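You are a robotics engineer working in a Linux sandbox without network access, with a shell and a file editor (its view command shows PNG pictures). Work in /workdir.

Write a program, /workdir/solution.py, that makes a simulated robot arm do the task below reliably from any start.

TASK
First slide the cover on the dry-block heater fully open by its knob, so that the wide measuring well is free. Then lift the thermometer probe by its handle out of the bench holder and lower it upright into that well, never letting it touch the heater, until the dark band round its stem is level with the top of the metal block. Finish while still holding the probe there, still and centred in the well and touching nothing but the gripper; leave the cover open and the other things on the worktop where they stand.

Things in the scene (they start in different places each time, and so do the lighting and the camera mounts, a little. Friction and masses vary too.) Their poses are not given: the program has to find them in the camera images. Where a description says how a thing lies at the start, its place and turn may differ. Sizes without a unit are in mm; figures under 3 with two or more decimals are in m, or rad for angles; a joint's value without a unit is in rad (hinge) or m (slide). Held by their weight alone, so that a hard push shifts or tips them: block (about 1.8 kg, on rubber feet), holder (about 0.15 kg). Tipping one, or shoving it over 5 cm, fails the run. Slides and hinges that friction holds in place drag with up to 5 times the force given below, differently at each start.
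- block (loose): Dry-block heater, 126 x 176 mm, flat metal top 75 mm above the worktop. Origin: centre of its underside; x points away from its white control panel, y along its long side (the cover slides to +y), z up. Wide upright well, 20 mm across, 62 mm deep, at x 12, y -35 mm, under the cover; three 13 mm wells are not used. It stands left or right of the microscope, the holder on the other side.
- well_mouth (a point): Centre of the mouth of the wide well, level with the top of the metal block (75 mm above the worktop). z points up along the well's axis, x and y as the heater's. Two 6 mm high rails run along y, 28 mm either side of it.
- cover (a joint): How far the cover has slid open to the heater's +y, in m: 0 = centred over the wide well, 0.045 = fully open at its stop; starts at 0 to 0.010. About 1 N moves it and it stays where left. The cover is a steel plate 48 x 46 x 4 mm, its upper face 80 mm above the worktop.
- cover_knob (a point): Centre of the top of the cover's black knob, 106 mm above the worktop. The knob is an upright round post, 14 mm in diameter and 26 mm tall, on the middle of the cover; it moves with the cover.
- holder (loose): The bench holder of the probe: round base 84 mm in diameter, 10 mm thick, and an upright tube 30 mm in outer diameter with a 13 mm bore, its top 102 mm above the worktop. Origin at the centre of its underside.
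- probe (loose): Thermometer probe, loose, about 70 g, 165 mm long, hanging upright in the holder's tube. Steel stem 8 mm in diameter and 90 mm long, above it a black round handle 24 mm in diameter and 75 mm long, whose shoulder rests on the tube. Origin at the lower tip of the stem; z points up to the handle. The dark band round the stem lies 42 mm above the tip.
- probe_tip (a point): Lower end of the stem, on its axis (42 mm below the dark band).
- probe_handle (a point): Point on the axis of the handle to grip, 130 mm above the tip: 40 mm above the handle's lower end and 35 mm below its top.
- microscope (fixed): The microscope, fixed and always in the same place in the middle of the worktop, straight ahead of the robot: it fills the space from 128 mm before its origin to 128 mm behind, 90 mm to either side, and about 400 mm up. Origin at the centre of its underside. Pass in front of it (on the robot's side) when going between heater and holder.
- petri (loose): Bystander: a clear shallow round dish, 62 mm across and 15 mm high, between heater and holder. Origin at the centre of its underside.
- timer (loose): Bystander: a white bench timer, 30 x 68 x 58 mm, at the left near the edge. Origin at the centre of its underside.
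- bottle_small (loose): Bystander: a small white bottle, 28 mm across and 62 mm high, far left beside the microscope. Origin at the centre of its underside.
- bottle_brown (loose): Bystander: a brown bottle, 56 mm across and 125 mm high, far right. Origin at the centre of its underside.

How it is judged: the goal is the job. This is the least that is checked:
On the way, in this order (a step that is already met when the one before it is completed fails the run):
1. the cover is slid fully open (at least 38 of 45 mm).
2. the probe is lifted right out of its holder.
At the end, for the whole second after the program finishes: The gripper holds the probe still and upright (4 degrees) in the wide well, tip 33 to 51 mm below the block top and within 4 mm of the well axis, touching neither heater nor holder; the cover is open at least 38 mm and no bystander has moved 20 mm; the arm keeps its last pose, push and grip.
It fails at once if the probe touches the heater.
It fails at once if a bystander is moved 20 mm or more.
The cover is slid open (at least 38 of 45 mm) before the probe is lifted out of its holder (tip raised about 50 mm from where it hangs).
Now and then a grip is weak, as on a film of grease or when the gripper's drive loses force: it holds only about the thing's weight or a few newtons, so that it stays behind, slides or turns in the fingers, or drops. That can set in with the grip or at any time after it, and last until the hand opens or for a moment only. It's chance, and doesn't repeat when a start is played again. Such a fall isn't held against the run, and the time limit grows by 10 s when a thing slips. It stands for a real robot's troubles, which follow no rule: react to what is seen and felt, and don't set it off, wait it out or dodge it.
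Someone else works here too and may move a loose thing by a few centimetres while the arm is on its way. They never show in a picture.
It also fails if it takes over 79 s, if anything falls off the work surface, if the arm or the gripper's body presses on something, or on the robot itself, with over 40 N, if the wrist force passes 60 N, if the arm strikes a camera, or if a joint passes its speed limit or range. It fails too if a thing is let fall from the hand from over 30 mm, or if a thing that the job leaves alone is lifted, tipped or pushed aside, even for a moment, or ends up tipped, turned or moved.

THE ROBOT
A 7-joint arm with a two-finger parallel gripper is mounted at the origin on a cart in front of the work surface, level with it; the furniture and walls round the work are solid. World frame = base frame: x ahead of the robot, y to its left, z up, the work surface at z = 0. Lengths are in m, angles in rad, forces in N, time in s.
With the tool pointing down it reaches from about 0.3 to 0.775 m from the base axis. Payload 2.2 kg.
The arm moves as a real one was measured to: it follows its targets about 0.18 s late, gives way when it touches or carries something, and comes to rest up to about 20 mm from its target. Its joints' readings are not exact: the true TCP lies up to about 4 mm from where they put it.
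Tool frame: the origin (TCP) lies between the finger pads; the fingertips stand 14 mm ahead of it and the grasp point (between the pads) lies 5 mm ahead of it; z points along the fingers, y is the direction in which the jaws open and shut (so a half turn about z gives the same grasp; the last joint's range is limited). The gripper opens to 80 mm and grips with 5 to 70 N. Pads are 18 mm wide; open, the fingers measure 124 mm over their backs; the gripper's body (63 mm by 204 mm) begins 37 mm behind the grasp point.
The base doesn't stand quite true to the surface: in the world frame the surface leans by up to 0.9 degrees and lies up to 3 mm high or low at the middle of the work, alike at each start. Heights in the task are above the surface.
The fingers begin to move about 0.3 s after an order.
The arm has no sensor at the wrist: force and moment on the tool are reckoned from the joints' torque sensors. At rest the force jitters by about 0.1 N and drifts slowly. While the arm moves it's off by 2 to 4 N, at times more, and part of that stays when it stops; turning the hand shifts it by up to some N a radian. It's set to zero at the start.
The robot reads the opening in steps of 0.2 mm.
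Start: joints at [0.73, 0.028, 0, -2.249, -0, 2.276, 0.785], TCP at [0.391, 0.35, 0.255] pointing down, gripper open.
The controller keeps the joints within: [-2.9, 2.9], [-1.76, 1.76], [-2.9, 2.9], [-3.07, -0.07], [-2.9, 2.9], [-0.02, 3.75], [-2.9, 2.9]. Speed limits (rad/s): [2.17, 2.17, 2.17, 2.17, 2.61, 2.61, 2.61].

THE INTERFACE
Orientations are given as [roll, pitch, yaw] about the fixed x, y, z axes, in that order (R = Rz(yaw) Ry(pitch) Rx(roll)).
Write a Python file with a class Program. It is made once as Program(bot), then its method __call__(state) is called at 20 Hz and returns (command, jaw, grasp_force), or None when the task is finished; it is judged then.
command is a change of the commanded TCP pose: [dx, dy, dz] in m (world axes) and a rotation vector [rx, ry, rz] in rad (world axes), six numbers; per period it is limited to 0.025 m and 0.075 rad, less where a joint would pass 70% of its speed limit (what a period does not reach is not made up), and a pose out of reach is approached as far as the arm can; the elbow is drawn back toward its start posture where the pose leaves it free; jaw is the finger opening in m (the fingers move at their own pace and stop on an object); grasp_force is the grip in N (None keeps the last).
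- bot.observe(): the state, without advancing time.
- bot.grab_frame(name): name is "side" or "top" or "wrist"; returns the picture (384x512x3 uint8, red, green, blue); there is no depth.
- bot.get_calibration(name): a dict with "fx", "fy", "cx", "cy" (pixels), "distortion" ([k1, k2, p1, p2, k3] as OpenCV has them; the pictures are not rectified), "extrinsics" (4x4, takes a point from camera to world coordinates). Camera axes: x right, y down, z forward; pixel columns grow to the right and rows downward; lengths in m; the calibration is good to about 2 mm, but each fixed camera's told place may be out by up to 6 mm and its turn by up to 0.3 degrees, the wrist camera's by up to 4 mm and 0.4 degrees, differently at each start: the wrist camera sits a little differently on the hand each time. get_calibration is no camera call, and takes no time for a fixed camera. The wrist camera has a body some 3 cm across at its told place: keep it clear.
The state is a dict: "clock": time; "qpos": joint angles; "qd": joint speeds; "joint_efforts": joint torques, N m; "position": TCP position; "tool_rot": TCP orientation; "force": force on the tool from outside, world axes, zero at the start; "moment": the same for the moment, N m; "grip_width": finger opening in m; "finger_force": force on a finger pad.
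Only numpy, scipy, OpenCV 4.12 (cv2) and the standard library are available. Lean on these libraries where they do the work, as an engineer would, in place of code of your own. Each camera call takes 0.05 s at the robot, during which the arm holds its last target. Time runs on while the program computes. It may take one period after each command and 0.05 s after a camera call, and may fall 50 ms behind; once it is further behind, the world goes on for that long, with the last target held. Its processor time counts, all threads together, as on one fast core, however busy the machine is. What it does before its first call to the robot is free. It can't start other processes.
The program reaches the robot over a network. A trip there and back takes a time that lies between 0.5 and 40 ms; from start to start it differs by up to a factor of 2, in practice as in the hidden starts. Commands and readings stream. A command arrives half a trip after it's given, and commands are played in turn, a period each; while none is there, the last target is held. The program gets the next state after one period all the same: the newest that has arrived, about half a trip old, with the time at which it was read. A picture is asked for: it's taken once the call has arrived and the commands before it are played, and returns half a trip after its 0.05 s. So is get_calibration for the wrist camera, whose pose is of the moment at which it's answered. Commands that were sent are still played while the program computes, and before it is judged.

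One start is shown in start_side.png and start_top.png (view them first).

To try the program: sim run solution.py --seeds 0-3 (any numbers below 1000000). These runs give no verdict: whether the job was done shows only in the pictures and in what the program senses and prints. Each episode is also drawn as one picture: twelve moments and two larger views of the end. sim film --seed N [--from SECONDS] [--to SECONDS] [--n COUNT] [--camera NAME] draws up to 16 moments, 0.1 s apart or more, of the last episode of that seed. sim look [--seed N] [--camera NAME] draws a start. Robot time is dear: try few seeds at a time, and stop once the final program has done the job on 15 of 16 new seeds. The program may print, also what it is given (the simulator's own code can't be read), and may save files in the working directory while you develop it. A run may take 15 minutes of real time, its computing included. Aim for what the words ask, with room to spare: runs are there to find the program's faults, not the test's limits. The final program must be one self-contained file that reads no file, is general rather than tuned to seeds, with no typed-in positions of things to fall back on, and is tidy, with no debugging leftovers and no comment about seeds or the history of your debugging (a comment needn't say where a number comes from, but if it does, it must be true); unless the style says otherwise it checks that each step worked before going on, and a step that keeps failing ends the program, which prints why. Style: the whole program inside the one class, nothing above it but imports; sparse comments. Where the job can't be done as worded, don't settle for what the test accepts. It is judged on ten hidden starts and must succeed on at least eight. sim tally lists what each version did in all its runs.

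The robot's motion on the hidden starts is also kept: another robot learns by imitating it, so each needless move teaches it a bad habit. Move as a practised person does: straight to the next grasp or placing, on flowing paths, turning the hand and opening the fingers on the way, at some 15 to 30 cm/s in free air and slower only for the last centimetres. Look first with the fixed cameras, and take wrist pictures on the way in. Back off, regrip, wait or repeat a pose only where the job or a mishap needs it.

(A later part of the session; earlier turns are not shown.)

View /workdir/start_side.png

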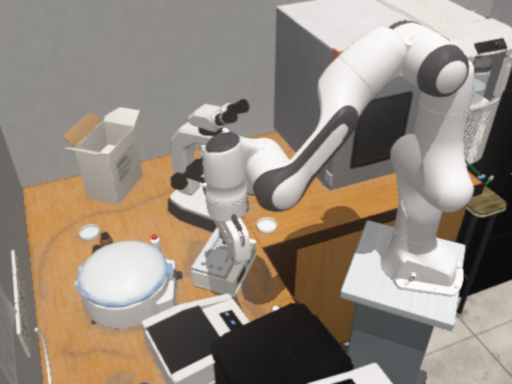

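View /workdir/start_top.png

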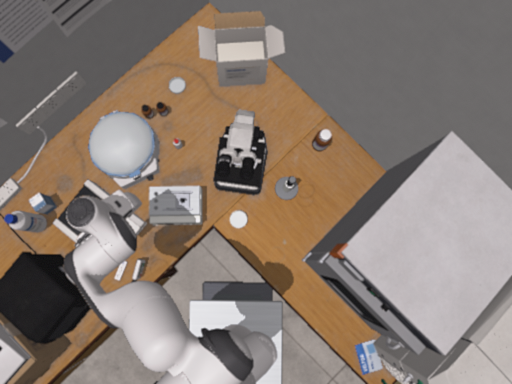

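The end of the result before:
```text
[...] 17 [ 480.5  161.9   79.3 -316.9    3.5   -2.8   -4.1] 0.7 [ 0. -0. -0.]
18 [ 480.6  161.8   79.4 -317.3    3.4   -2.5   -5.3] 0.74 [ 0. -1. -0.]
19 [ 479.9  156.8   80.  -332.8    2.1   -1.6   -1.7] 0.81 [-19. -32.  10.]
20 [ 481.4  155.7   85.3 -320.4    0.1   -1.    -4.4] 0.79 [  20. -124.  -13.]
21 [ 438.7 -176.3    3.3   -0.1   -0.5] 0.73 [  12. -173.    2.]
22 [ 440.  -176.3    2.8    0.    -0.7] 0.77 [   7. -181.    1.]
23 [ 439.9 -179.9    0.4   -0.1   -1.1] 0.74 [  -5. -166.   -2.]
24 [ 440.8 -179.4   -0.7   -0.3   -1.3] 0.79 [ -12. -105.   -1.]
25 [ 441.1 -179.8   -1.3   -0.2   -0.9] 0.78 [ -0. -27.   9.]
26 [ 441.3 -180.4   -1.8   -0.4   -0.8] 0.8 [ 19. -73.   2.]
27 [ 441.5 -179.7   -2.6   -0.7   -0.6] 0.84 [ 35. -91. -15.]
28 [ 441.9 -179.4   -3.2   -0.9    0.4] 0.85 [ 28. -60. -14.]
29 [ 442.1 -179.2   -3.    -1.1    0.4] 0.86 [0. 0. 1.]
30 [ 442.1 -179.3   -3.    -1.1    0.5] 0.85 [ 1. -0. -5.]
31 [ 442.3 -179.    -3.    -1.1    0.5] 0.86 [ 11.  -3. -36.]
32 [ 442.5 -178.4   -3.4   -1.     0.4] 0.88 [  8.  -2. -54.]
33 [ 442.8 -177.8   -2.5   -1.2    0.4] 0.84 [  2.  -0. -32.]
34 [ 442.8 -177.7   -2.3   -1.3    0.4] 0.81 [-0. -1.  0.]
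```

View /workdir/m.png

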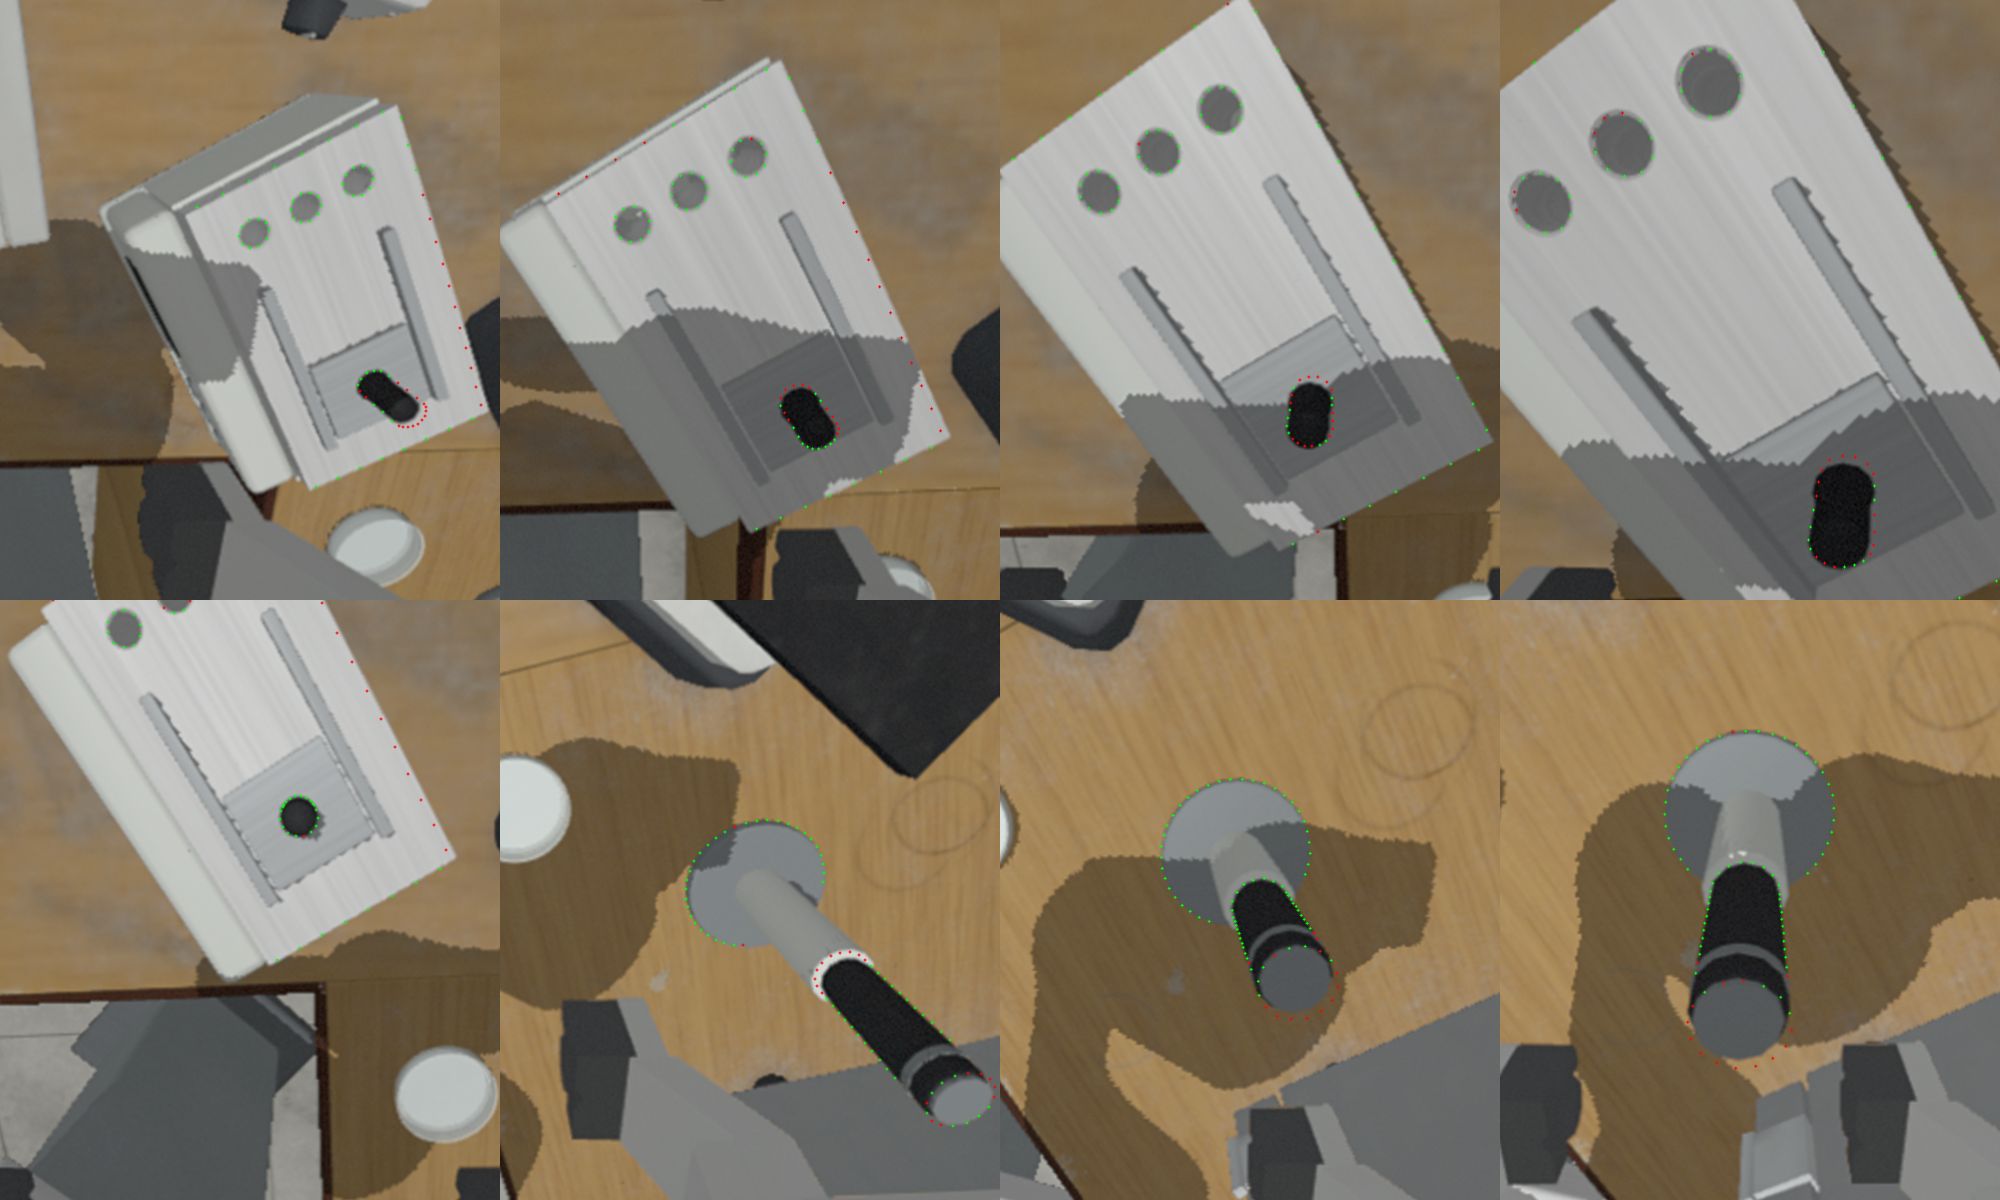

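```bash
cd /workdir; cat >> vt.py <<'E'
def bundle(items,x,spread,reaches=(6,5,4,3,3,2,2)):
    # items: (view, fn(x)->(view,rows))
    x=np.array(x,float);x0=x.copy();spread=np.array(spread)
    for reach in reaches:
        A=[];b=[];ids=[]
        for fn in items:
            w,rows=fn(x);px,n=v.pixel_normals(w,rows);off,fd=v.edge_offsets(w,px,n,rows[:,9],reach);fd&=v.sample(w.clear,px[None])[0]>.99
            J=[]
            for d in np.diag(spread*.01):
                w2,r2=fn(x+d);J.append(100*((v.project(w2,r2[:,:3])-px)*n).sum(1))
            A.append(np.array(J).T[fd]);b.append(off[fd])
        A=np.vstack(A);b=np.hstack(b);ch=x*0
        for s in np.geomspace(reach,reach/4,6):
            W=A.T/(1+((b-A@ch)/s)**2);ch=np.linalg.solve(W@A+np.eye(len(x)),W@b+(x0-x)/spread)
        x=x+ch*spread
    print('median resid',np.median(abs(b-A@ch)),'inl',np.mean(abs(b-A@ch)<.9));return x
def tweak(w,r,f=0):
    T=w.pose.copy();Rr=Ro.from_rotvec(r).as_matrix();piv=np.linalg.inv(MOUNT)[:3,3]
    T[:3,3]+=T[:3,:3]@(piv-Rr@(piv*[1,1,1+f]));T[:3,:3]=T[:3,:3]@Rr
    return SimpleNamespace(image=w.image,clear=w.clear,pose=T,lens=dict(w.lens,fx=w.lens['fx']*(1+f),fy=w.lens['fy']*(1+f)))
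E
sed -n '1,11p' t2.py > t3.py; cat >> t3.py <<'E'
def hf(w):
    def fn(x):
        u=tweak(w,x[20:23],x[23]);pose=x[:7];rot=v.heater_axes(pose);side,half,pitch,row,rw,rk,lo,hi=x[7:15];near,far=.035-half,.035+half
        parts=[v.post((u.pose[:3,3]-pose[:3])@rot,[0,pose[4]],rk,lo,hi,0,4,6,10),v.line([side,near,0],[side,far,0],[1,0,0],2,14),v.line([-side,near,0],[-side,far,0],[-1,0,0],3,14),
          v.line([-side,near,0],[side,near,0],[0,-1,0],1,8),v.line([-side,far,0],[side,far,0],[0,1,0],1,8)]+[v.arc([a,row,0],rw,0,10) for a in(-pitch,0,pitch)]
        return u,v.placed(parts,pose[:3],rot)
    return fn
def of(w):
    def fn(x):
        u=tweak(w,x[20:23],x[23]);pose=x[15:20];eye=u.pose[:3,3]-pose[:3];r,lo,rc,hc=x[24:28]
        return u,v.placed([v.post(eye,pose[3:],r,lo,.16,0,12,8),v.arc([*pose[3:],hc],rc,3,16),v.arc([0,0,.01],x[28],2,32,np.arctan2(eye[1],eye[0]),2.4)],pose[:3],Ro.from_euler('xy',x[5:7]).as_matrix())
    return fn
W=[mk(p[0],cw,cam(p[3]['clock']-.05)) for p in pics]
it=[hf(W[i]) for i in(0,3,4,5,6,7,8,11,13,19,20)]+[of(W[i]) for i in(22,23,24,25,27,29,32,34)]
x=[.481,.160,.075,-.318,.003,0,0, .0485,.0865,.0242,.099,.0067,.007,.005,.031, .442,-.179,-.003,0,0, 0,0,0,0, .012,.102,.0105,.177,.042]
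s=[.01]*3+[.05,.005,.01,.01]+[.003]*8+[.01]*3+[.001]*2+[.01]*4+[.002]*5
x=bundle(it,x,s);print(x[:7]*1e3,x[7:15]*1e3,x[15:20]*1e3,x[20:24]*1e3,x[24:]*1e3,sep='\n')
mont([draw(*it[i](x),None,3,(660,660)) for i in(0,6,8,11,15,18)],3)
E
python3 t3.py | tail -6
```

View /workdir/m.png

```text
median resid 0.41207985543813996 inl 0.7876447876447876
[ 477.8265  163.0134   76.8313 -306.2192    1.5043   15.388     2.8584]
[49.2607 86.0968 24.1454 98.0143  6.7139  7.0196  6.0036 30.072 ]
[ 443.0561 -171.8733    0.7136    0.3883   -0.7078]
[  3.5329 -19.1139 -29.096  -20.7882]
[ 11.6895 106.5677  10.6575 176.2675  42.0386]
```

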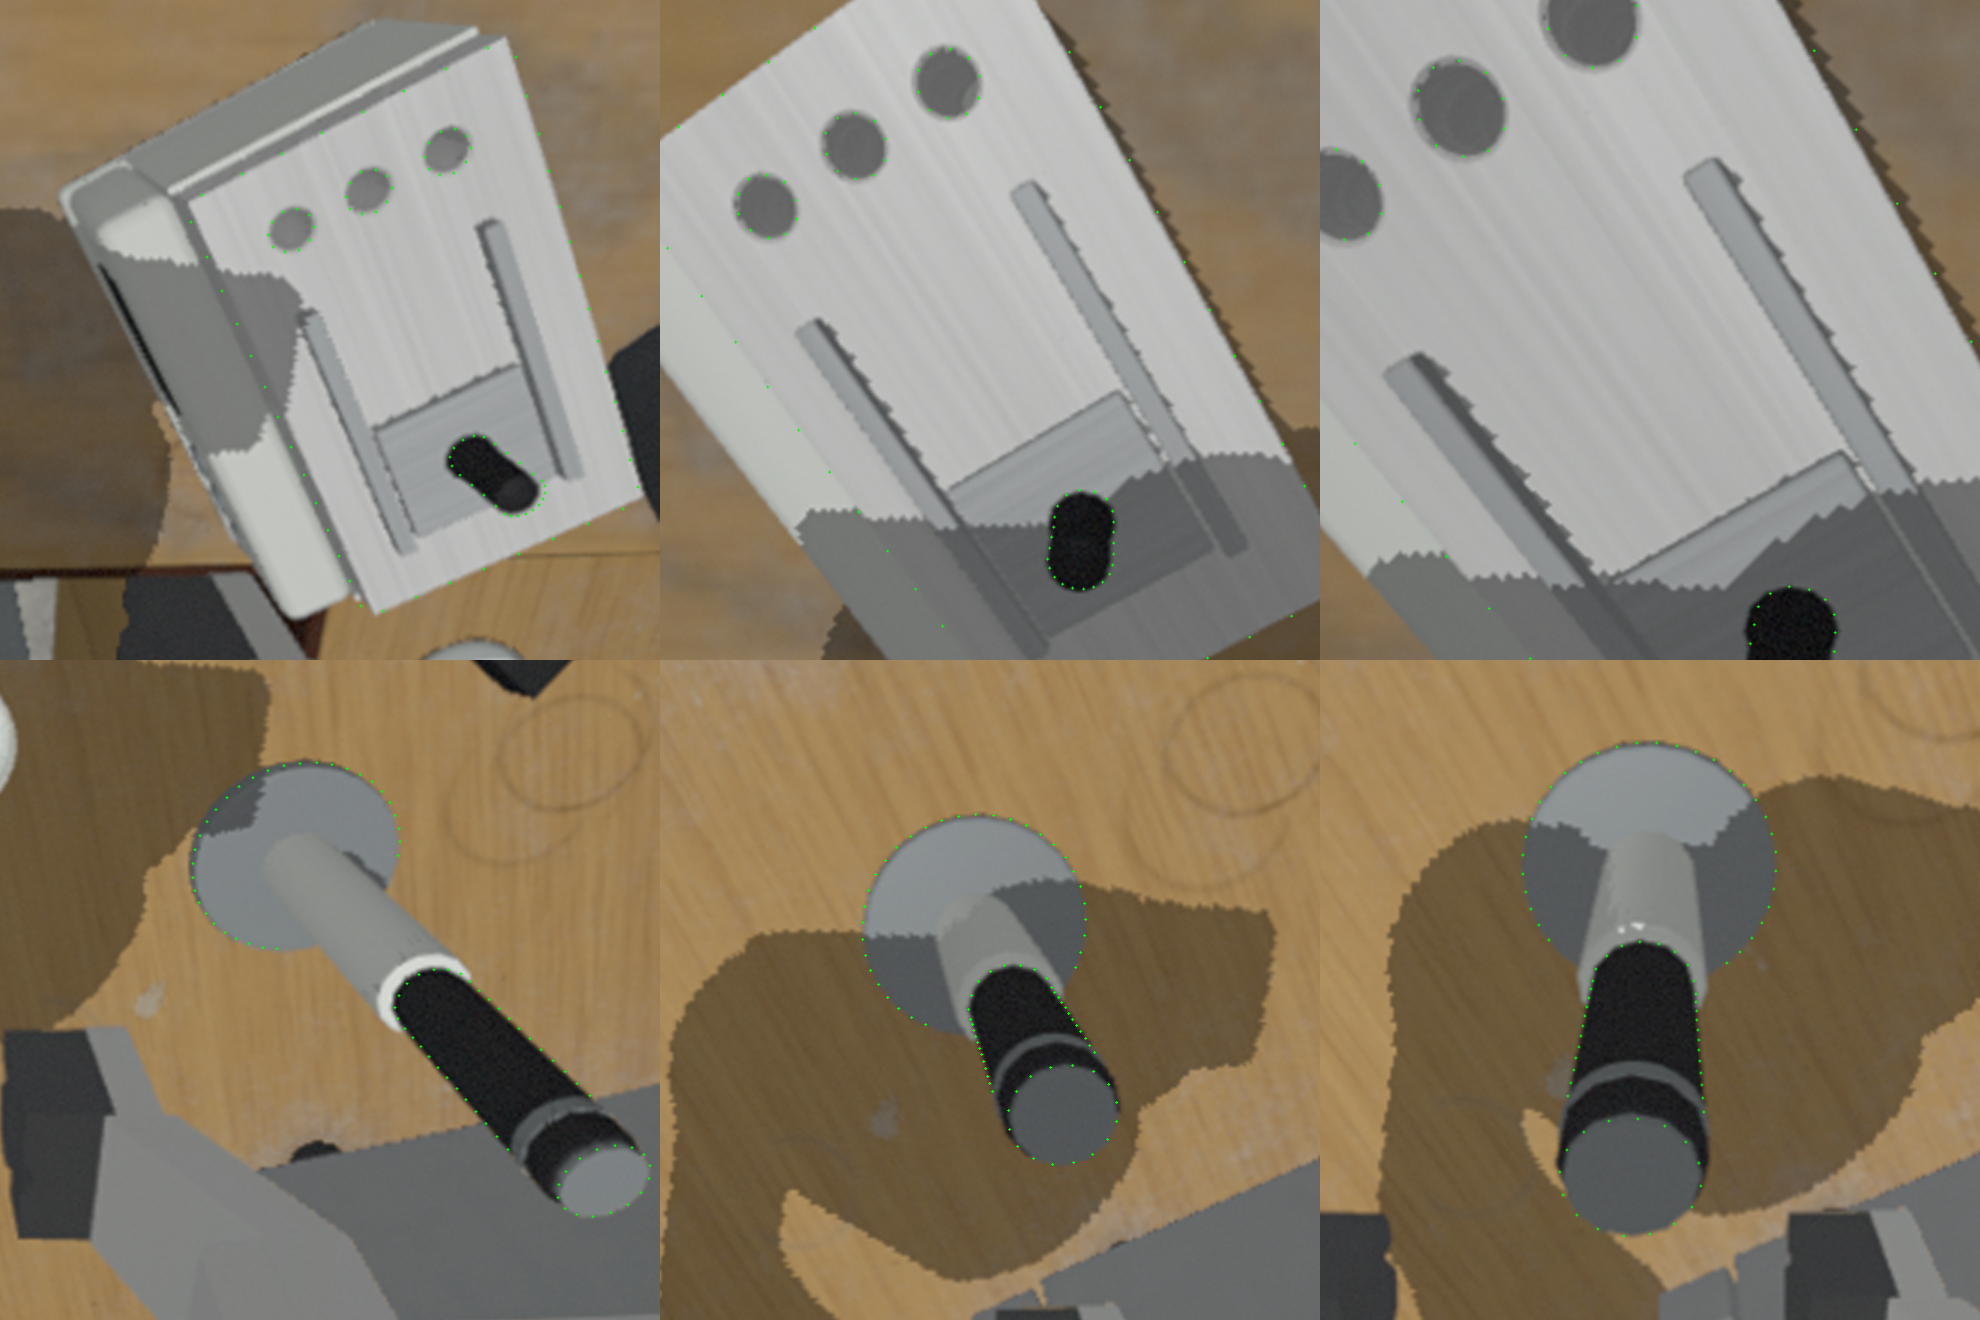

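```bash
cd /workdir; cat > col.py <<'E'
from u import *
import itertools
def frames(q):
    T=np.eye(4);F=[]
    for (a,d,al),t in zip(DH,q):
        ca,sa=(1,0) if al==0 else (0,al);c,s=np.cos(t),np.sin(t)
        T=T@np.array([[c,-s,0,a],[s*ca,c*ca,-sa,-d*sa],[s*sa,c*sa,ca,d*ca],[0,0,0,1]]);F.append(T)
    return F
BOX=[((.655,-.01,.04),(.125,.09,.04),-.08),((.635,-.01,.14),(.085,.085,.06),-.08),((.67,-.012,.2),(.1,.05,.18),-.08),((.55,-.002,.37),(.045,.055,.04),-.08),((.27,-.59,.24),(.235,.28,.245),-np.pi/4)]
out=[]
for f in sorted(glob.glob('d/g_*')):
  D=pickle.load(open(f,'rb'));F=frames(D['st']['qpos']);row=[]
  SP=[(4,(0,0,0),.05),(4,(0,.04,0),.05),(4,(0,.08,0),.05),(4,(0,.085,-.06),.04),(4,(0,.075,-.12),.04),(4,(0,.04,-.18),.055),(4,(0,0,-.22),.06),(6,(0,0,0),.05),(6,(0,0,-.045),.05),(6,(0,0,.07),.05)]
  for n,(u0,v0) in(('top',(30,90)),('side',(140,60))):
    im,c=D[n];im=cv2.resize(im[...,::-1],None,fx=4,fy=4,interpolation=cv2.INTER_CUBIC)
    for ce,h,a in BOX:
        S=np.array(list(itertools.product((-1,1),repeat=3)));P=((proj(c,Ro.from_euler('z',a).apply(S*h)+ce)+.5)*4).astype(int)
        for i in range(8):
            for j in range(i):
                if abs(S[i]-S[j]).sum()==2:cv2.line(im,P[i],P[j],(0,255,0),1)
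    for l,p,r in SP:
        P=F[l][:3,:3]@p+F[l][:3,3];z=(P-c['extrinsics'][:3,3])@c['extrinsics'][:3,2];cv2.circle(im,((proj(c,P)+.5)*4).astype(int),int(4*r*c['fx']/z),(0,0,255),1)
    row.append(im[v0*4:v0*4+880,u0*4:u0*4+1000])
  out.append(np.hstack(row))
print(F[4])
cv2.imwrite('m.png',np.vstack(out))
E
python3 col.py
```

View /workdir/m.png

```text
[[-0.4861 -0.6669  0.5648  0.3259]
 [-0.435   0.7452  0.5055  0.2917]
 [-0.758   0.     -0.6523  0.4583]
 [ 0.      0.      0.      1.    ]]
```

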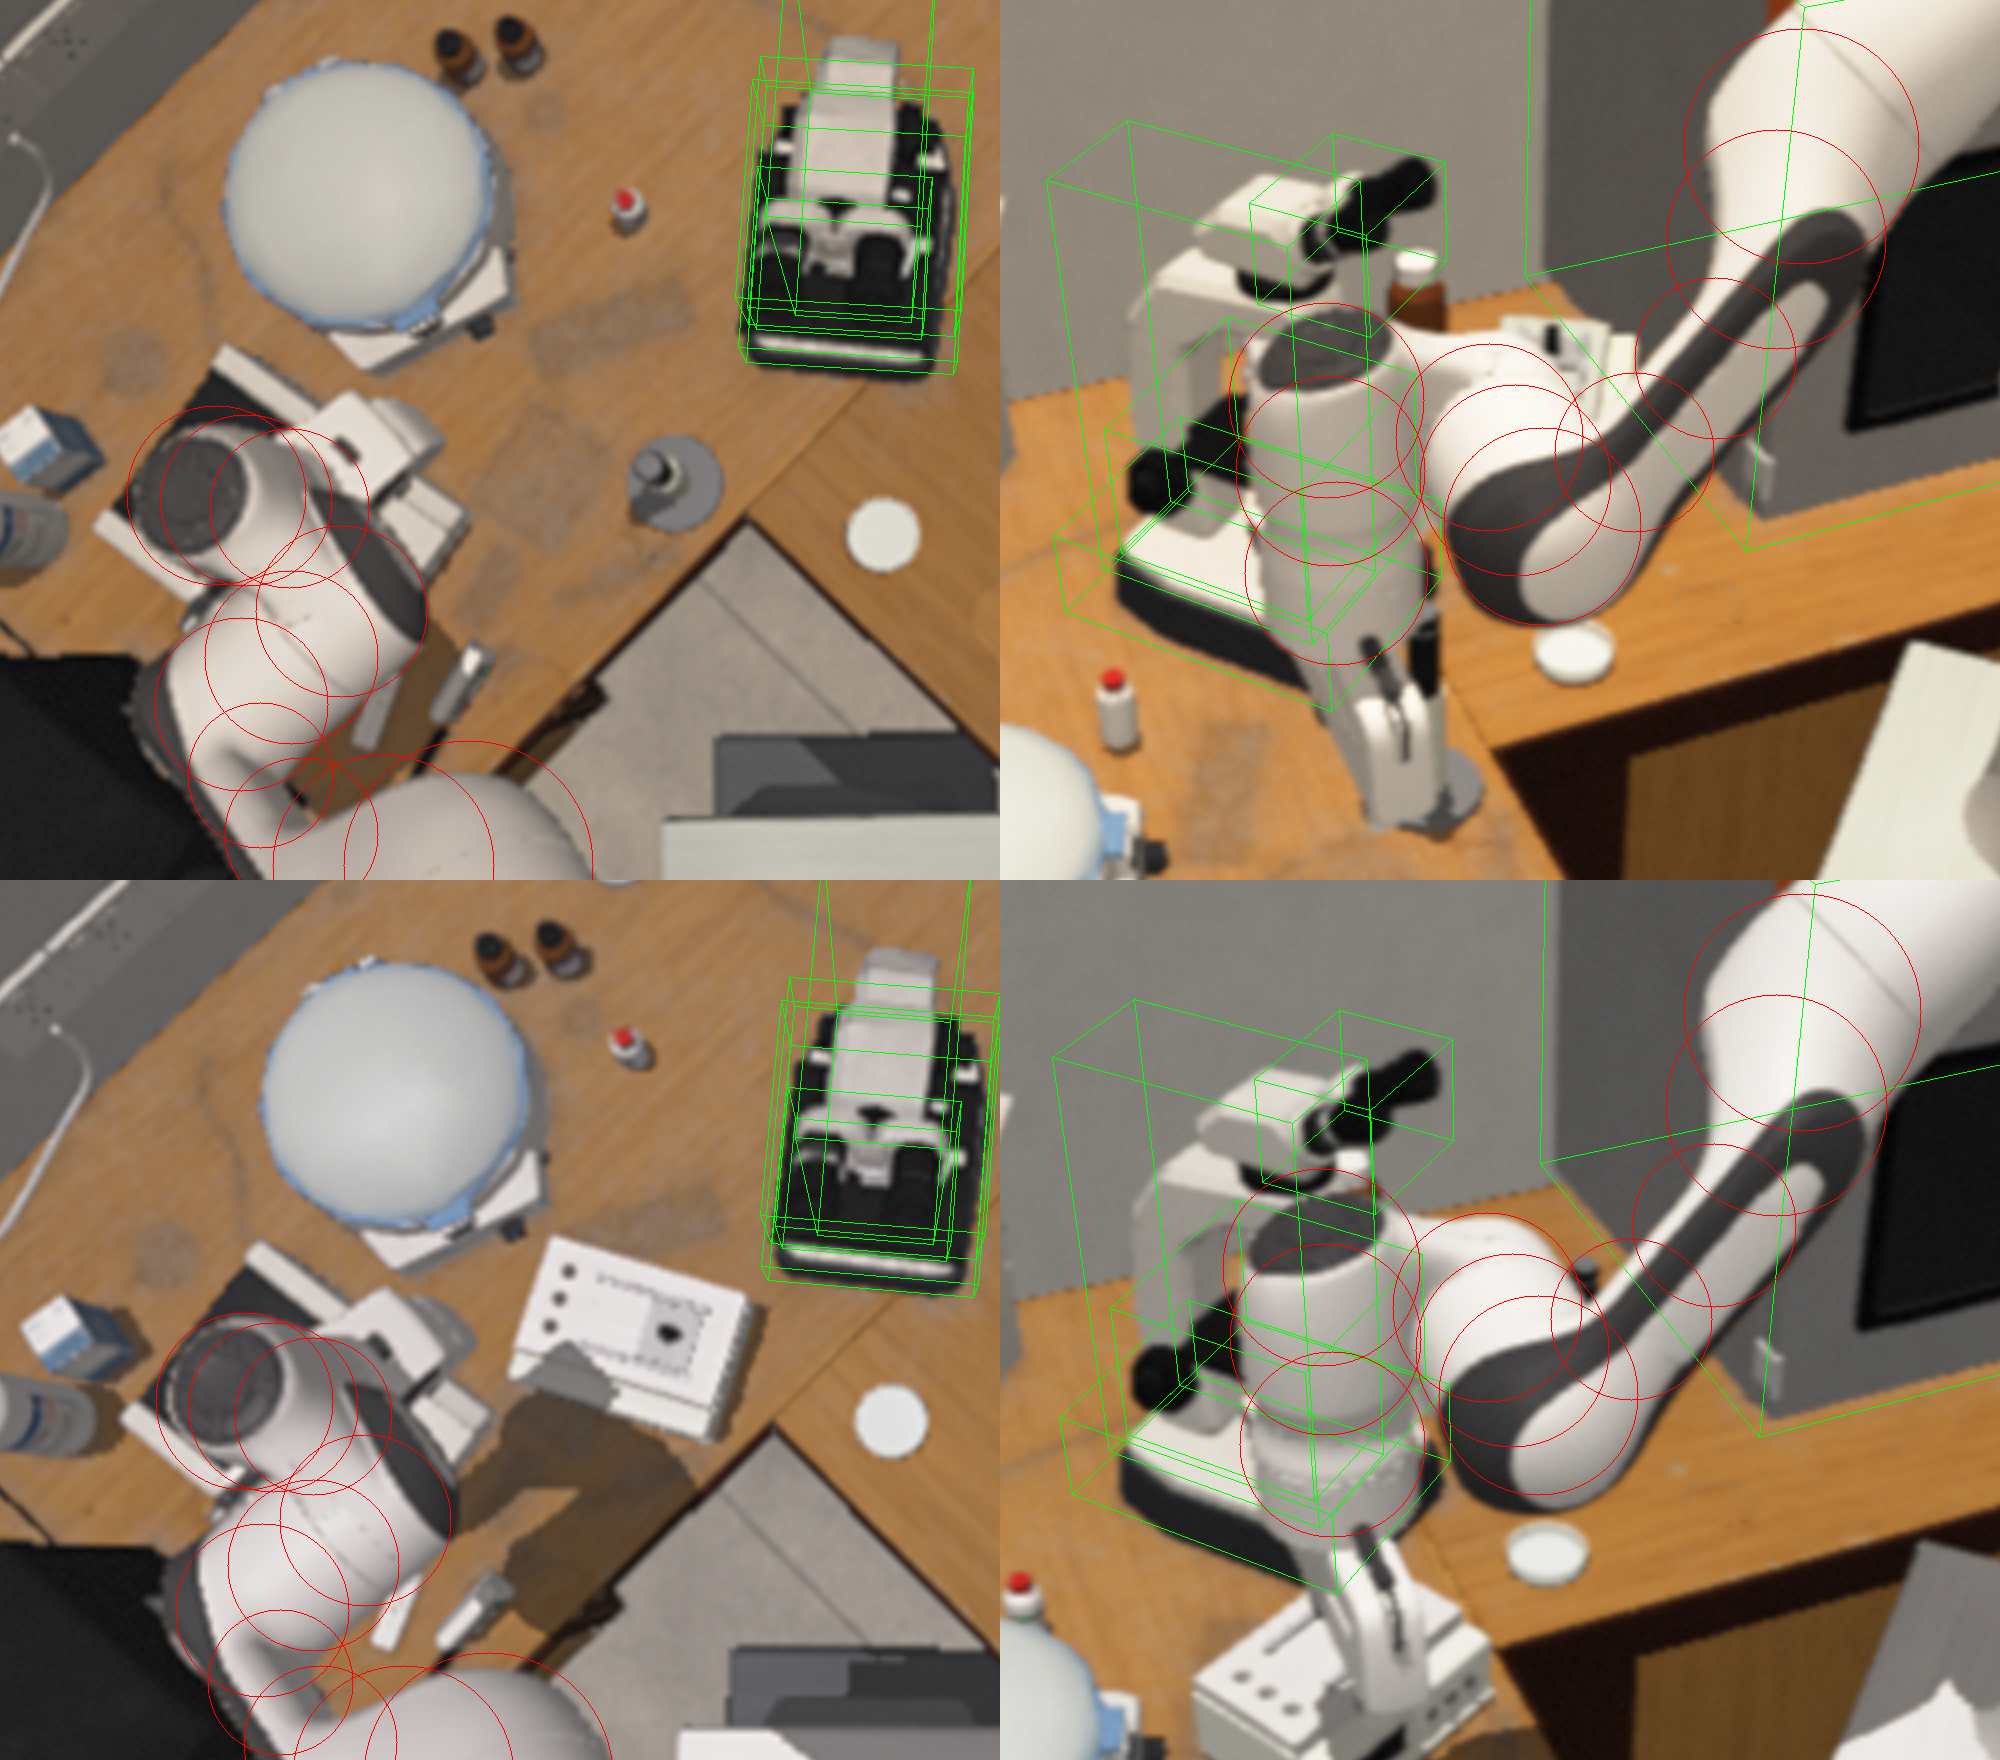

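```bash
cd /workdir; cat > plan.part <<'E'
    # ---- Keeping clear. A hand pose is the grasp point (3), yaw, lean and roll. ----

    @staticmethod
    def hand_axes(pose):
        return Rotation.from_euler("ZYX", pose[..., 3:] + [0, 0, np.pi])

    def clearance(self, poses):
        """Least gap between the fixtures and the hand, wrist and forearm, for each hand pose."""
        flat = poses.reshape(-1, 6)
        rot = self.hand_axes(flat).as_matrix()
        down = rot[:, :, 2]
        wrist = flange = flat[:, :3] - 0.2106 * down
        for _ in range(3):
            radial, rise = norm(wrist[:, :2], axis=1), wrist[:, 2] - 0.333
            span = np.hypot(radial, rise)
            bend = np.arccos(np.clip((span ** 2 + 0.393 ** 2 - 0.327 ** 2) / (2 * 0.393 * span), -1, 1))
            slope = np.arctan2(rise, radial) - bend - 0.212
            forearm = np.column_stack([wrist[:, :2] * (np.cos(slope) / radial)[:, None], np.sin(slope)])
            left = np.cross(forearm, down)
            left /= norm(left, axis=1, keepdims=True)
            wrist = flange - 0.088 * np.cross(down, left)
        arm_axes = np.stack([forearm, left, np.cross(forearm, left)], axis=1)
        centres = np.hstack([flat[:, None, :3] + self.HAND_BALLS[:, :3] @ rot.transpose(0, 2, 1),
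                             wrist[:, None] + self.ARM_BALLS[:, :3] @ arm_axes])
        radii = np.r_[self.HAND_BALLS[:, 3], self.ARM_BALLS[:, 3]]
        gaps = []
        for centre, half, yaw in self.FIXTURES:
            local = (centres.reshape(-1, 3) - centre) @ Rotation.from_euler("z", yaw).as_matrix()
            gaps.append(norm(np.maximum(np.abs(local) - half, 0), axis=1).reshape(len(flat), -1) - radii)
        return np.min(gaps, axis=(0, 2)).reshape(poses.shape[:-1])
E
cat > t4.py <<'E'
from vt import *
import os
exec('''class C:
    FIXTURES=(((.652,-.01,.04),(.128,.09,.04),-.08),((.635,-.01,.14),(.085,.085,.06),-.08),((.67,-.012,.2),(.1,.05,.18),-.08),((.55,-.002,.37),(.045,.055,.04),-.08),((.262,-.587,.24),(.225,.28,.245),-np.pi/4))
    HAND_BALLS=np.array([(0,y,z,.03) for y in(-.075,0,.075) for z in(-.06,-.085)]+[(.072,.011,-.084,.022),(0,.055,-.125,.03),(0,0,-.14,.047),(0,0,-.2,.047),(0,0,-.255,.047)])
    ARM_BALLS=np.array([(0,0,0,.05),(0,.04,0,.052),(0,.08,0,.052),(-.06,.085,0,.04),(-.12,.075,0,.04),(-.18,.04,0,.055),(-.22,0,0,.06)])
'''+open('plan.part').read())
c=C()
if not os.path.exists('d/lay.npy'):
  sift=cv2.SIFT_create();k0,d0=sift.detectAndCompute(cv2.imread('tops/0.png'),None);L=[]
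  for i in range(80):
    im=cv2.imread(f'tops/{i}.png');k,d=sift.detectAndCompute(im,None);m=[a for a,b in cv2.BFMatcher().knnMatch(d,d0,2) if a.distance<.7*b.distance]
    H,_=cv2.findHomography(np.float32([k[a.queryIdx].pt for a in m]),np.float32([k0[a.trainIdx].pt for a in m]),cv2.RANSAC,1.5)
    w=mk(cv2.warpPerspective(im,H,(512,384))[...,::-1],D['top'][1])
    p=v.search(w,v.heater_outline,[np.array([.52,y,.075,a,.005,0,0]) for y in(-.26,.22) for a in np.arange(-.4,.41,.1)],v.grid(.15,.14,.005),1.)
    g=v.search(w,v.holder_outline,[np.array([x,-np.sign(p[1])*y,0,0,0]) for x in(.42,.58) for y in(.14,.3)],v.grid(.08,.08,.004),1.)
    L.append([*p[:2],p[3],*g[:2]])
  np.save('d/lay.npy',L)
L=np.load('d/lay.npy')
Y=np.radians(np.arange(-90,136,7.5));LE=np.radians([0,10,20,30])
def tab(pts):
    P=np.zeros((len(LE),len(Y),len(pts),6));P[...,:3]=pts;P[...,3]=Y[:,None];P[...,4]=LE[:,None,None];g=c.clearance(P).min(-1)
    return ' '.join('%3d@%-3d'%(r[k]*1e3,np.degrees(Y[k])) for r in g for k in[(np.minimum(r,.03)-.003*abs(Y-.5)).argmax()])
if __name__=='__main__':
 for i,(x,y,a,hx,hy) in enumerate(L):
    u=np.array([-np.sin(a),np.cos(a)])*.045
    print('%2d'%i,(L[i]*1e3).astype(int),'K',tab([(x,y,.099),(x,y,.14),(x+u[0],y+u[1],.099),(x+u[0],y+u[1],.13)]),'|W',tab([(x,y,.17),(x,y,.22),(x,y,.26)]),'|H',tab([(hx,hy,.149),(hx,hy,.2),(hx,hy,.26)]))
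E
python3 t4.py
```

```text
 0 [ 480  165 -300  448 -172] K  37@7    32@0    33@59   31@52  |W  32@67   32@59   30@52   35@52  |H  49@29   34@29   30@-59  34@-52
 1 [ 530 -330  299  440  144] K -19@29   -4@29   15@29   33@22  |W   0@29   10@29   23@29   40@29  |H  31@7    32@-7   30@59   33@59 
 2 [ 460  165 -300  504 -231] K  32@29   35@14   29@7    34@52  |W  31@52   30@45   29@45   30@45  |H  29@29   32@-22  30@-14  37@-14
 3 [ 520 -320    0  496  148] K -19@29   -4@29   14@29   30@14  |W   5@29   13@29   25@29   41@29  |H  37@90   38@82   38@75   36@67 
 4 [ 490  180 -300  580 -227] K  32@7    31@52   29@45   37@45  |W  31@52   30@45   35@45   31@37  |H   9@29   31@-52  30@-22  40@-22
 5 [ 530 -255 -100  555  168] K   1@29   16@-45  24@-29  32@-29 |W  37@29   31@22   34@0    32@0   |H  33@67   33@59   32@52   30@45 
 6 [ 480  160 -100  596 -268] K  37@7    32@0    38@67   37@59  |W  36@75   36@67   34@59   30@52  |H  37@29   30@29   32@7    33@0  
 7 [ 545 -310 -200  408  208] K  -3@29   11@29   29@14   35@0   |W  10@29   22@29   37@29   40@29  |H  77@29   77@29   78@29   80@29 
 8 [ 475  175   99  451 -120] K  36@14   31@7    34@52   32@45  |W  30@52   30@45   32@45   35@45  |H  28@7    14@7    16@-90  31@-90
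 9 [ 450 -300  199  451  227] K -14@29   -9@75   -4@45   11@29  |W -11@29    8@29   33@37   34@29  |H  76@29   74@29   74@29   75@29 
10 [ 485  145 -200  444 -196] K  31@7    34@82   34@75   32@67  |W  31@82   31@75   30@67   36@67  |H  43@29   41@29   31@45   30@-29
11 [ 480  160 -300  432 -279] K  37@7    32@0    38@67   37@59  |W  36@75   36@67   34@59   30@52  |H -11@29    7@22   32@37   34@29 
12 [ 520 -260 -200  424  160] K   7@29   15@-22  22@-22  31@-22 |W  35@29   34@29   32@7    37@0   |H  31@29   30@37   32@37   30@29 
13 [ 555 -265 -100  543  188] K   7@29   22@-45  29@-29  32@-22 |W  33@29   29@29   34@7    38@0   |H  34@52   34@45   33@37   30@29 
14 [ 575 -265  199  523  156] K   7@29   27@-59  35@-37  32@-22 |W  36@29   31@22   32@7    37@0   |H  38@82   38@75   38@67   36@59 
15 [ 480  180 -300  388 -292] K  33@14   32@52   30@45   36@45  |W  29@29   32@45   29@37   31@37  |H -44@29  -28@29   -5@37   17@45 
16 [ 590 -310 -100  504  244] K  15@29   31@14   34@0    32@0   |W  20@29   35@29   49@29   32@29  |H  69@29   73@29   77@29   83@29 
17 [ 495  160 -100  459 -275] K  32@0    30@67   29@59   38@59  |W  36@75   36@67   35@59   31@52  |H   8@29   27@29   31@29   32@22 
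18 [ 505 -270 -300  432  188] K   2@29   11@14   19@75   30@-14 |W  32@29   37@29   34@22   35@7   |H  47@29   48@29   51@29   53@29 
19 [ 545 -255 -300  516  231] K   0@29   19@-59  28@-37  36@-29 |W  37@29   31@7    33@0    31@0   |H  56@29   61@29   66@29   72@29 
20 [ 465 -240    0  527  152] K  21@29   25@52   24@97   18@-22 |W  32@29   39@29   29@52   36@-7  |H  34@82   35@75   34@67   32@59 
21 [ 485  185 -300  488 -220] K  31@14   36@52   35@45   32@37  |W  29@29   30@37   33@37   36@37  |H  31@29   31@75   31@-22  39@-22
22 [ 435 -220   99  523  248] K  24@29   38@29   30@29   26@97  |W  24@29   45@29   30@29   30@97  |H  72@29   77@29   83@29   88@29 
23 [ 490  185 -200  408 -275] K  34@7    36@52   34@45   32@37  |W  29@22   35@45   32@37   36@37  |H -23@29   -5@29   18@37   33@37 
24 [ 560 -295    0  472  136] K  10@29   24@7    32@-7   33@-7  |W  19@29   32@29   41@29   32@22  |H  35@97   36@90   35@82   34@75 
25 [ 475  150 -100  455 -331] K  32@14   35@0    39@75   37@67  |W  35@-22  36@75   34@67   31@59  |H -26@29   -6@29    6@59   11@59 
26 [ 490  160   99  508 -223] K  37@0    30@-7   39@67   37@59  |W  36@75   36@67   34@59   31@52  |H  22@29   31@-37  30@-22  30@-14
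27 [ 515 -245 -100  484  144] K   1@29   22@105  20@-37  28@-29 |W  35@29   29@7    35@-7   36@-7  |H  33@90   33@82   33@75   31@67 
28 [ 475 -300  199  492  275] K -19@29  -12@37    2@29   21@14  |W   4@29   25@29   30@37   36@29  |H 102@29  106@29  110@29  114@29 
29 [ 465  175 -200  568 -312] K  31@29   33@14   30@45   34@45  |W  33@45   29@29   29@29   31@37  |H   8@29   23@29   42@29   36@29 
30 [ 480  180    0  436 -248] K  33@14   32@52   30@45   36@45  |W  29@29   32@45   29@37   31@37  |H   9@29   29@22   41@29   31@45 
31 [ 500 -250 -100  516  244] K  13@29   19@90   18@97   25@-22 |W  44@29   31@22   34@0    30@0   |H  68@29   73@29   78@29   83@29 
32 [ 470 -275 -100  504  227] K  -2@29    2@45   14@37   16@0   |W  15@29   36@29   39@29   29@22  |H  53@29   57@29   61@29   67@29 
33 [ 540 -260 -200  523  268] K   4@29   18@-45  26@-29  29@-22 |W  34@29   30@29   30@7    35@0   |H  91@29   97@29  103@29  108@29 
34 [ 550 -265 -200  408  200] K   8@29   20@-37  29@-29  33@-22 |W  32@29   30@29   34@7    39@0   |H  71@29   70@29   70@29   72@29 
35 [ 460 -260  199  523  164] K   8@29   13@52   22@45   19@45  |W  17@29   38@29   32@29   35@7   |H  36@75   36@67   36@59   34@52 
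36 [ 470  175 -100  444 -288] K  33@22   36@7    35@52   32@45  |W  30@45   30@29   34@45   36@45  |H  -8@29   10@29   30@45   30@29 
37 [ 560 -270   99  424  180] K  12@29   24@-37  32@-29  36@-22 |W  31@29   33@29   31@14   31@7   |H  45@29   44@29   46@29   48@29 
38 [ 495  169   99  384 -236] K  33@0    30@59   29@52   37@52  |W  37@67   37@59   35@52   31@45  |H  -9@29    1@29   25@37   34@29 
39 [ 535 -290 -100  360  223] K   0@29   15@29   26@-7   32@-7  |W  19@29   29@29   38@29   32@22  |H 121@29  118@29  115@29  114@29 
40 [ 430 -280 -300  416  168] K -12@29    2@37   10@59   20@52  |W -12@29    7@29   32@37   35@29  |H  42@29   39@29   38@29   40@29 
41 [ 510  165  199  496 -260] K  33@-14  36@67   35@59   33@52  |W  33@67   33@59   31@52   37@52  |H  27@29   32@29   32@14   39@0  
42 [ 495  175   99  391 -148] K  34@0    35@59   34@52   32@45  |W  33@59   33@52   31@45   36@45  |H  57@29   46@29   39@7    30@75 
43 [ 490  175  199  384 -264] K  30@7    35@59   34@52   32@45  |W  33@59   33@52   30@45   35@45  |H -31@29  -14@22    8@37   34@45 
44 [ 495  165  199  459 -288] K  32@0    35@67   34@59   32@52  |W  32@67   32@59   30@52   36@52  |H   1@29   21@29   29@52   32@29 
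45 [ 485  185  199  576 -236] K  31@14   36@52   35@45   32@37  |W  29@29   30@37   33@37   36@37  |H  16@29   29@-29  30@-14  35@-14
46 [ 500  169   99  535 -344] K  38@-7   30@59   30@52   38@52  |W  37@67   37@59   35@52   31@45  |H -14@29   -1@29   14@29   34@29 
47 [ 485  160 -300  476 -184] K  32@7    35@-7   38@67   37@59  |W  36@75   36@67   34@59   30@52  |H  29@29   36@105  33@-59  33@-45
48 [ 485  175   99  451 -292] K  35@7    30@0    34@52   31@45  |W  33@59   33@52   31@45   35@45  |H  -5@29   13@29   28@52   31@37 
49 [ 475  190   99  535 -236] K  32@29   30@29   30@29   31@29  |W  38@29   36@29   35@29   35@29  |H  23@29   32@-29  32@-14  39@-14
50 [ 510  200  299  403 -219] K  35@45   35@37   34@29   39@29  |W  32@29   35@29   39@29   43@29  |H   8@29   24@22   50@29   33@29 
51 [ 580 -365 -200  455  140] K -13@29    3@29   23@29   42@29  |W  -6@29    7@29   25@29   46@29  |H  33@-7   34@82   33@75   30@67 
52 [ 440 -225 -300  459  140] K  24@29   34@29   22@37   17@97  |W  24@29   45@29   33@37   29@-7  |H  30@-7   33@82   32@75   29@67 
53 [ 590 -295  199  463  220] K  22@29   30@-7   32@-7   32@-7  |W  27@29   42@29   38@29   36@14  |H  62@29   61@29   62@29   63@29 
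54 [ 510 -290    0  368  227] K  -8@29    3@29   20@7    29@-7  |W  21@29   28@52   36@29   34@22  |H 118@29  116@29  114@29  114@29 
55 [ 495 -340 -200  508  184] K -39@29  -26@29   -7@29   15@29  |W  -6@29    4@45   11@29   23@29  |H  36@59   36@52   35@45   32@37 
56 [ 500  165   99  488 -164] K  37@-7   35@67   34@59   33@52  |W  33@67   32@59   31@52   36@52  |H  19@29   13@105  24@-90  32@-59
57 [ 490  175 -100  500 -204] K  30@7    35@59   34@52   32@45  |W  33@59   33@52   30@45   35@45  |H  15@29   30@97   29@-37  34@-29
58 [ 545 -375 -200  476  231] K -32@29  -17@29    2@29   24@29  |W -14@29   -5@29    7@29   25@29  |H  66@29   67@29   69@29   72@29 
59 [ 475 -300 -100  403  184] K -19@29  -12@37    2@29   20@14  |W   4@29   25@29   30@37   36@29  |H  62@29   59@29   58@29   59@29 
60 [ 565 -360  299  508  300] K -16@29    0@29   18@29   41@29  |W  -6@29    5@29   21@29   41@29  |H 124@29  128@29  133@29  139@29 
61 [ 575 -275   99  484  156] K  13@29   28@-37  30@-22  40@-22 |W  31@29   36@29   34@14   34@7   |H  35@82   35@75   35@67   33@59 
62 [ 510 -320 -200  543  223] K -24@29   -9@29    9@29   29@14  |W   6@29   12@37   22@29   37@29  |H  49@29   55@29   61@29   66@29 
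63 [ 555 -280    0  424  208] K  14@29   23@-14  30@-22  33@-14 |W  25@29   38@29   33@22   30@14  |H  69@29   70@29   72@29   73@29 
64 [ 580 -305 -100  424  204] K  14@29   29@14   32@0    39@-7  |W  20@29   34@29   47@29   30@29  |H  65@29   66@29   68@29   70@29 
65 [ 580 -295 -200  488  120] K  18@29   29@-7   31@-7   32@-7  |W  24@29   39@29   39@29   29@22  |H  20@105  38@105  38@97   38@90 
66 [ 445 -245   99  572  219] K  16@29   24@59   29@37   19@97  |W  16@29   37@29   32@29   33@52  |H  48@29   53@29   59@29   64@29 
67 [ 445 -220 -100  520  231] K  30@29   33@29   22@97   13@97  |W  30@29   45@29   35@45   28@-14 |H  56@29   61@29   67@29   72@29 
68 [ 490 -265   99  480  196] K   3@29   11@37   24@59   25@-14 |W  33@29   41@29   32@22   32@7   |H  34@29   33@29   33@29   35@29 
69 [ 495  169   99  476 -192] K  33@0    30@59   29@52   37@52  |W  37@67   37@59   35@52   31@45  |H  30@29   31@82   29@-45  32@-37
70 [ 510  169  299  420 -116] K  31@67   31@59   30@52   38@52  |W  30@59   29@52   36@52   32@45  |H  33@14   26@-7   30@-82  35@-82
71 [ 485  185   99  480 -172] K  31@14   36@52   35@45   32@37  |W  29@29   30@37   33@37   36@37  |H  25@29   24@105  31@-82  30@-52
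72 [ 445 -255 -200  496  148] K  11@29   18@59   25@52   15@45  |W  11@29   31@29   37@29   32@7   |H  37@90   38@82   38@75   36@67 
73 [ 580 -260  299  459  256] K   4@29   27@-75  32@-37  29@-22 |W  36@29   29@14   35@0    32@0   |H  95@29   95@29   96@29   98@29 
74 [ 445 -265   99  484  184] K   5@29   12@59   18@52   27@45  |W   5@29   25@29   43@29   32@14  |H  36@59   35@52   34@45   31@37 
75 [ 485  160   99  547 -212] K  32@7    35@-7   38@67   37@59  |W  36@75   36@67   34@59   30@52  |H   0@29   26@-90  33@-37  38@-29
76 [ 495 -270 -200  539  160] K   0@29    9@29   20@67   25@-14 |W  34@29   37@29   30@29   36@7   |H  33@75   34@67   33@59   31@52 
77 [ 475 -270 -100  527  200] K   0@29    6@45   18@52   22@-7  |W  21@29   40@29   34@29   31@14  |H  30@37   30@29   35@29   41@29 
78 [ 545 -300  199  500  248] K   0@29   16@29   29@0    29@0   |W  15@29   26@29   41@29   32@29  |H  73@29   77@29   81@29   86@29 
79 [ 535 -275 -300  592  208] K   8@29   18@-7   26@-14  32@-14 |W  26@29   36@29   31@22   37@7   |H  37@29   43@29   48@29   54@29
```

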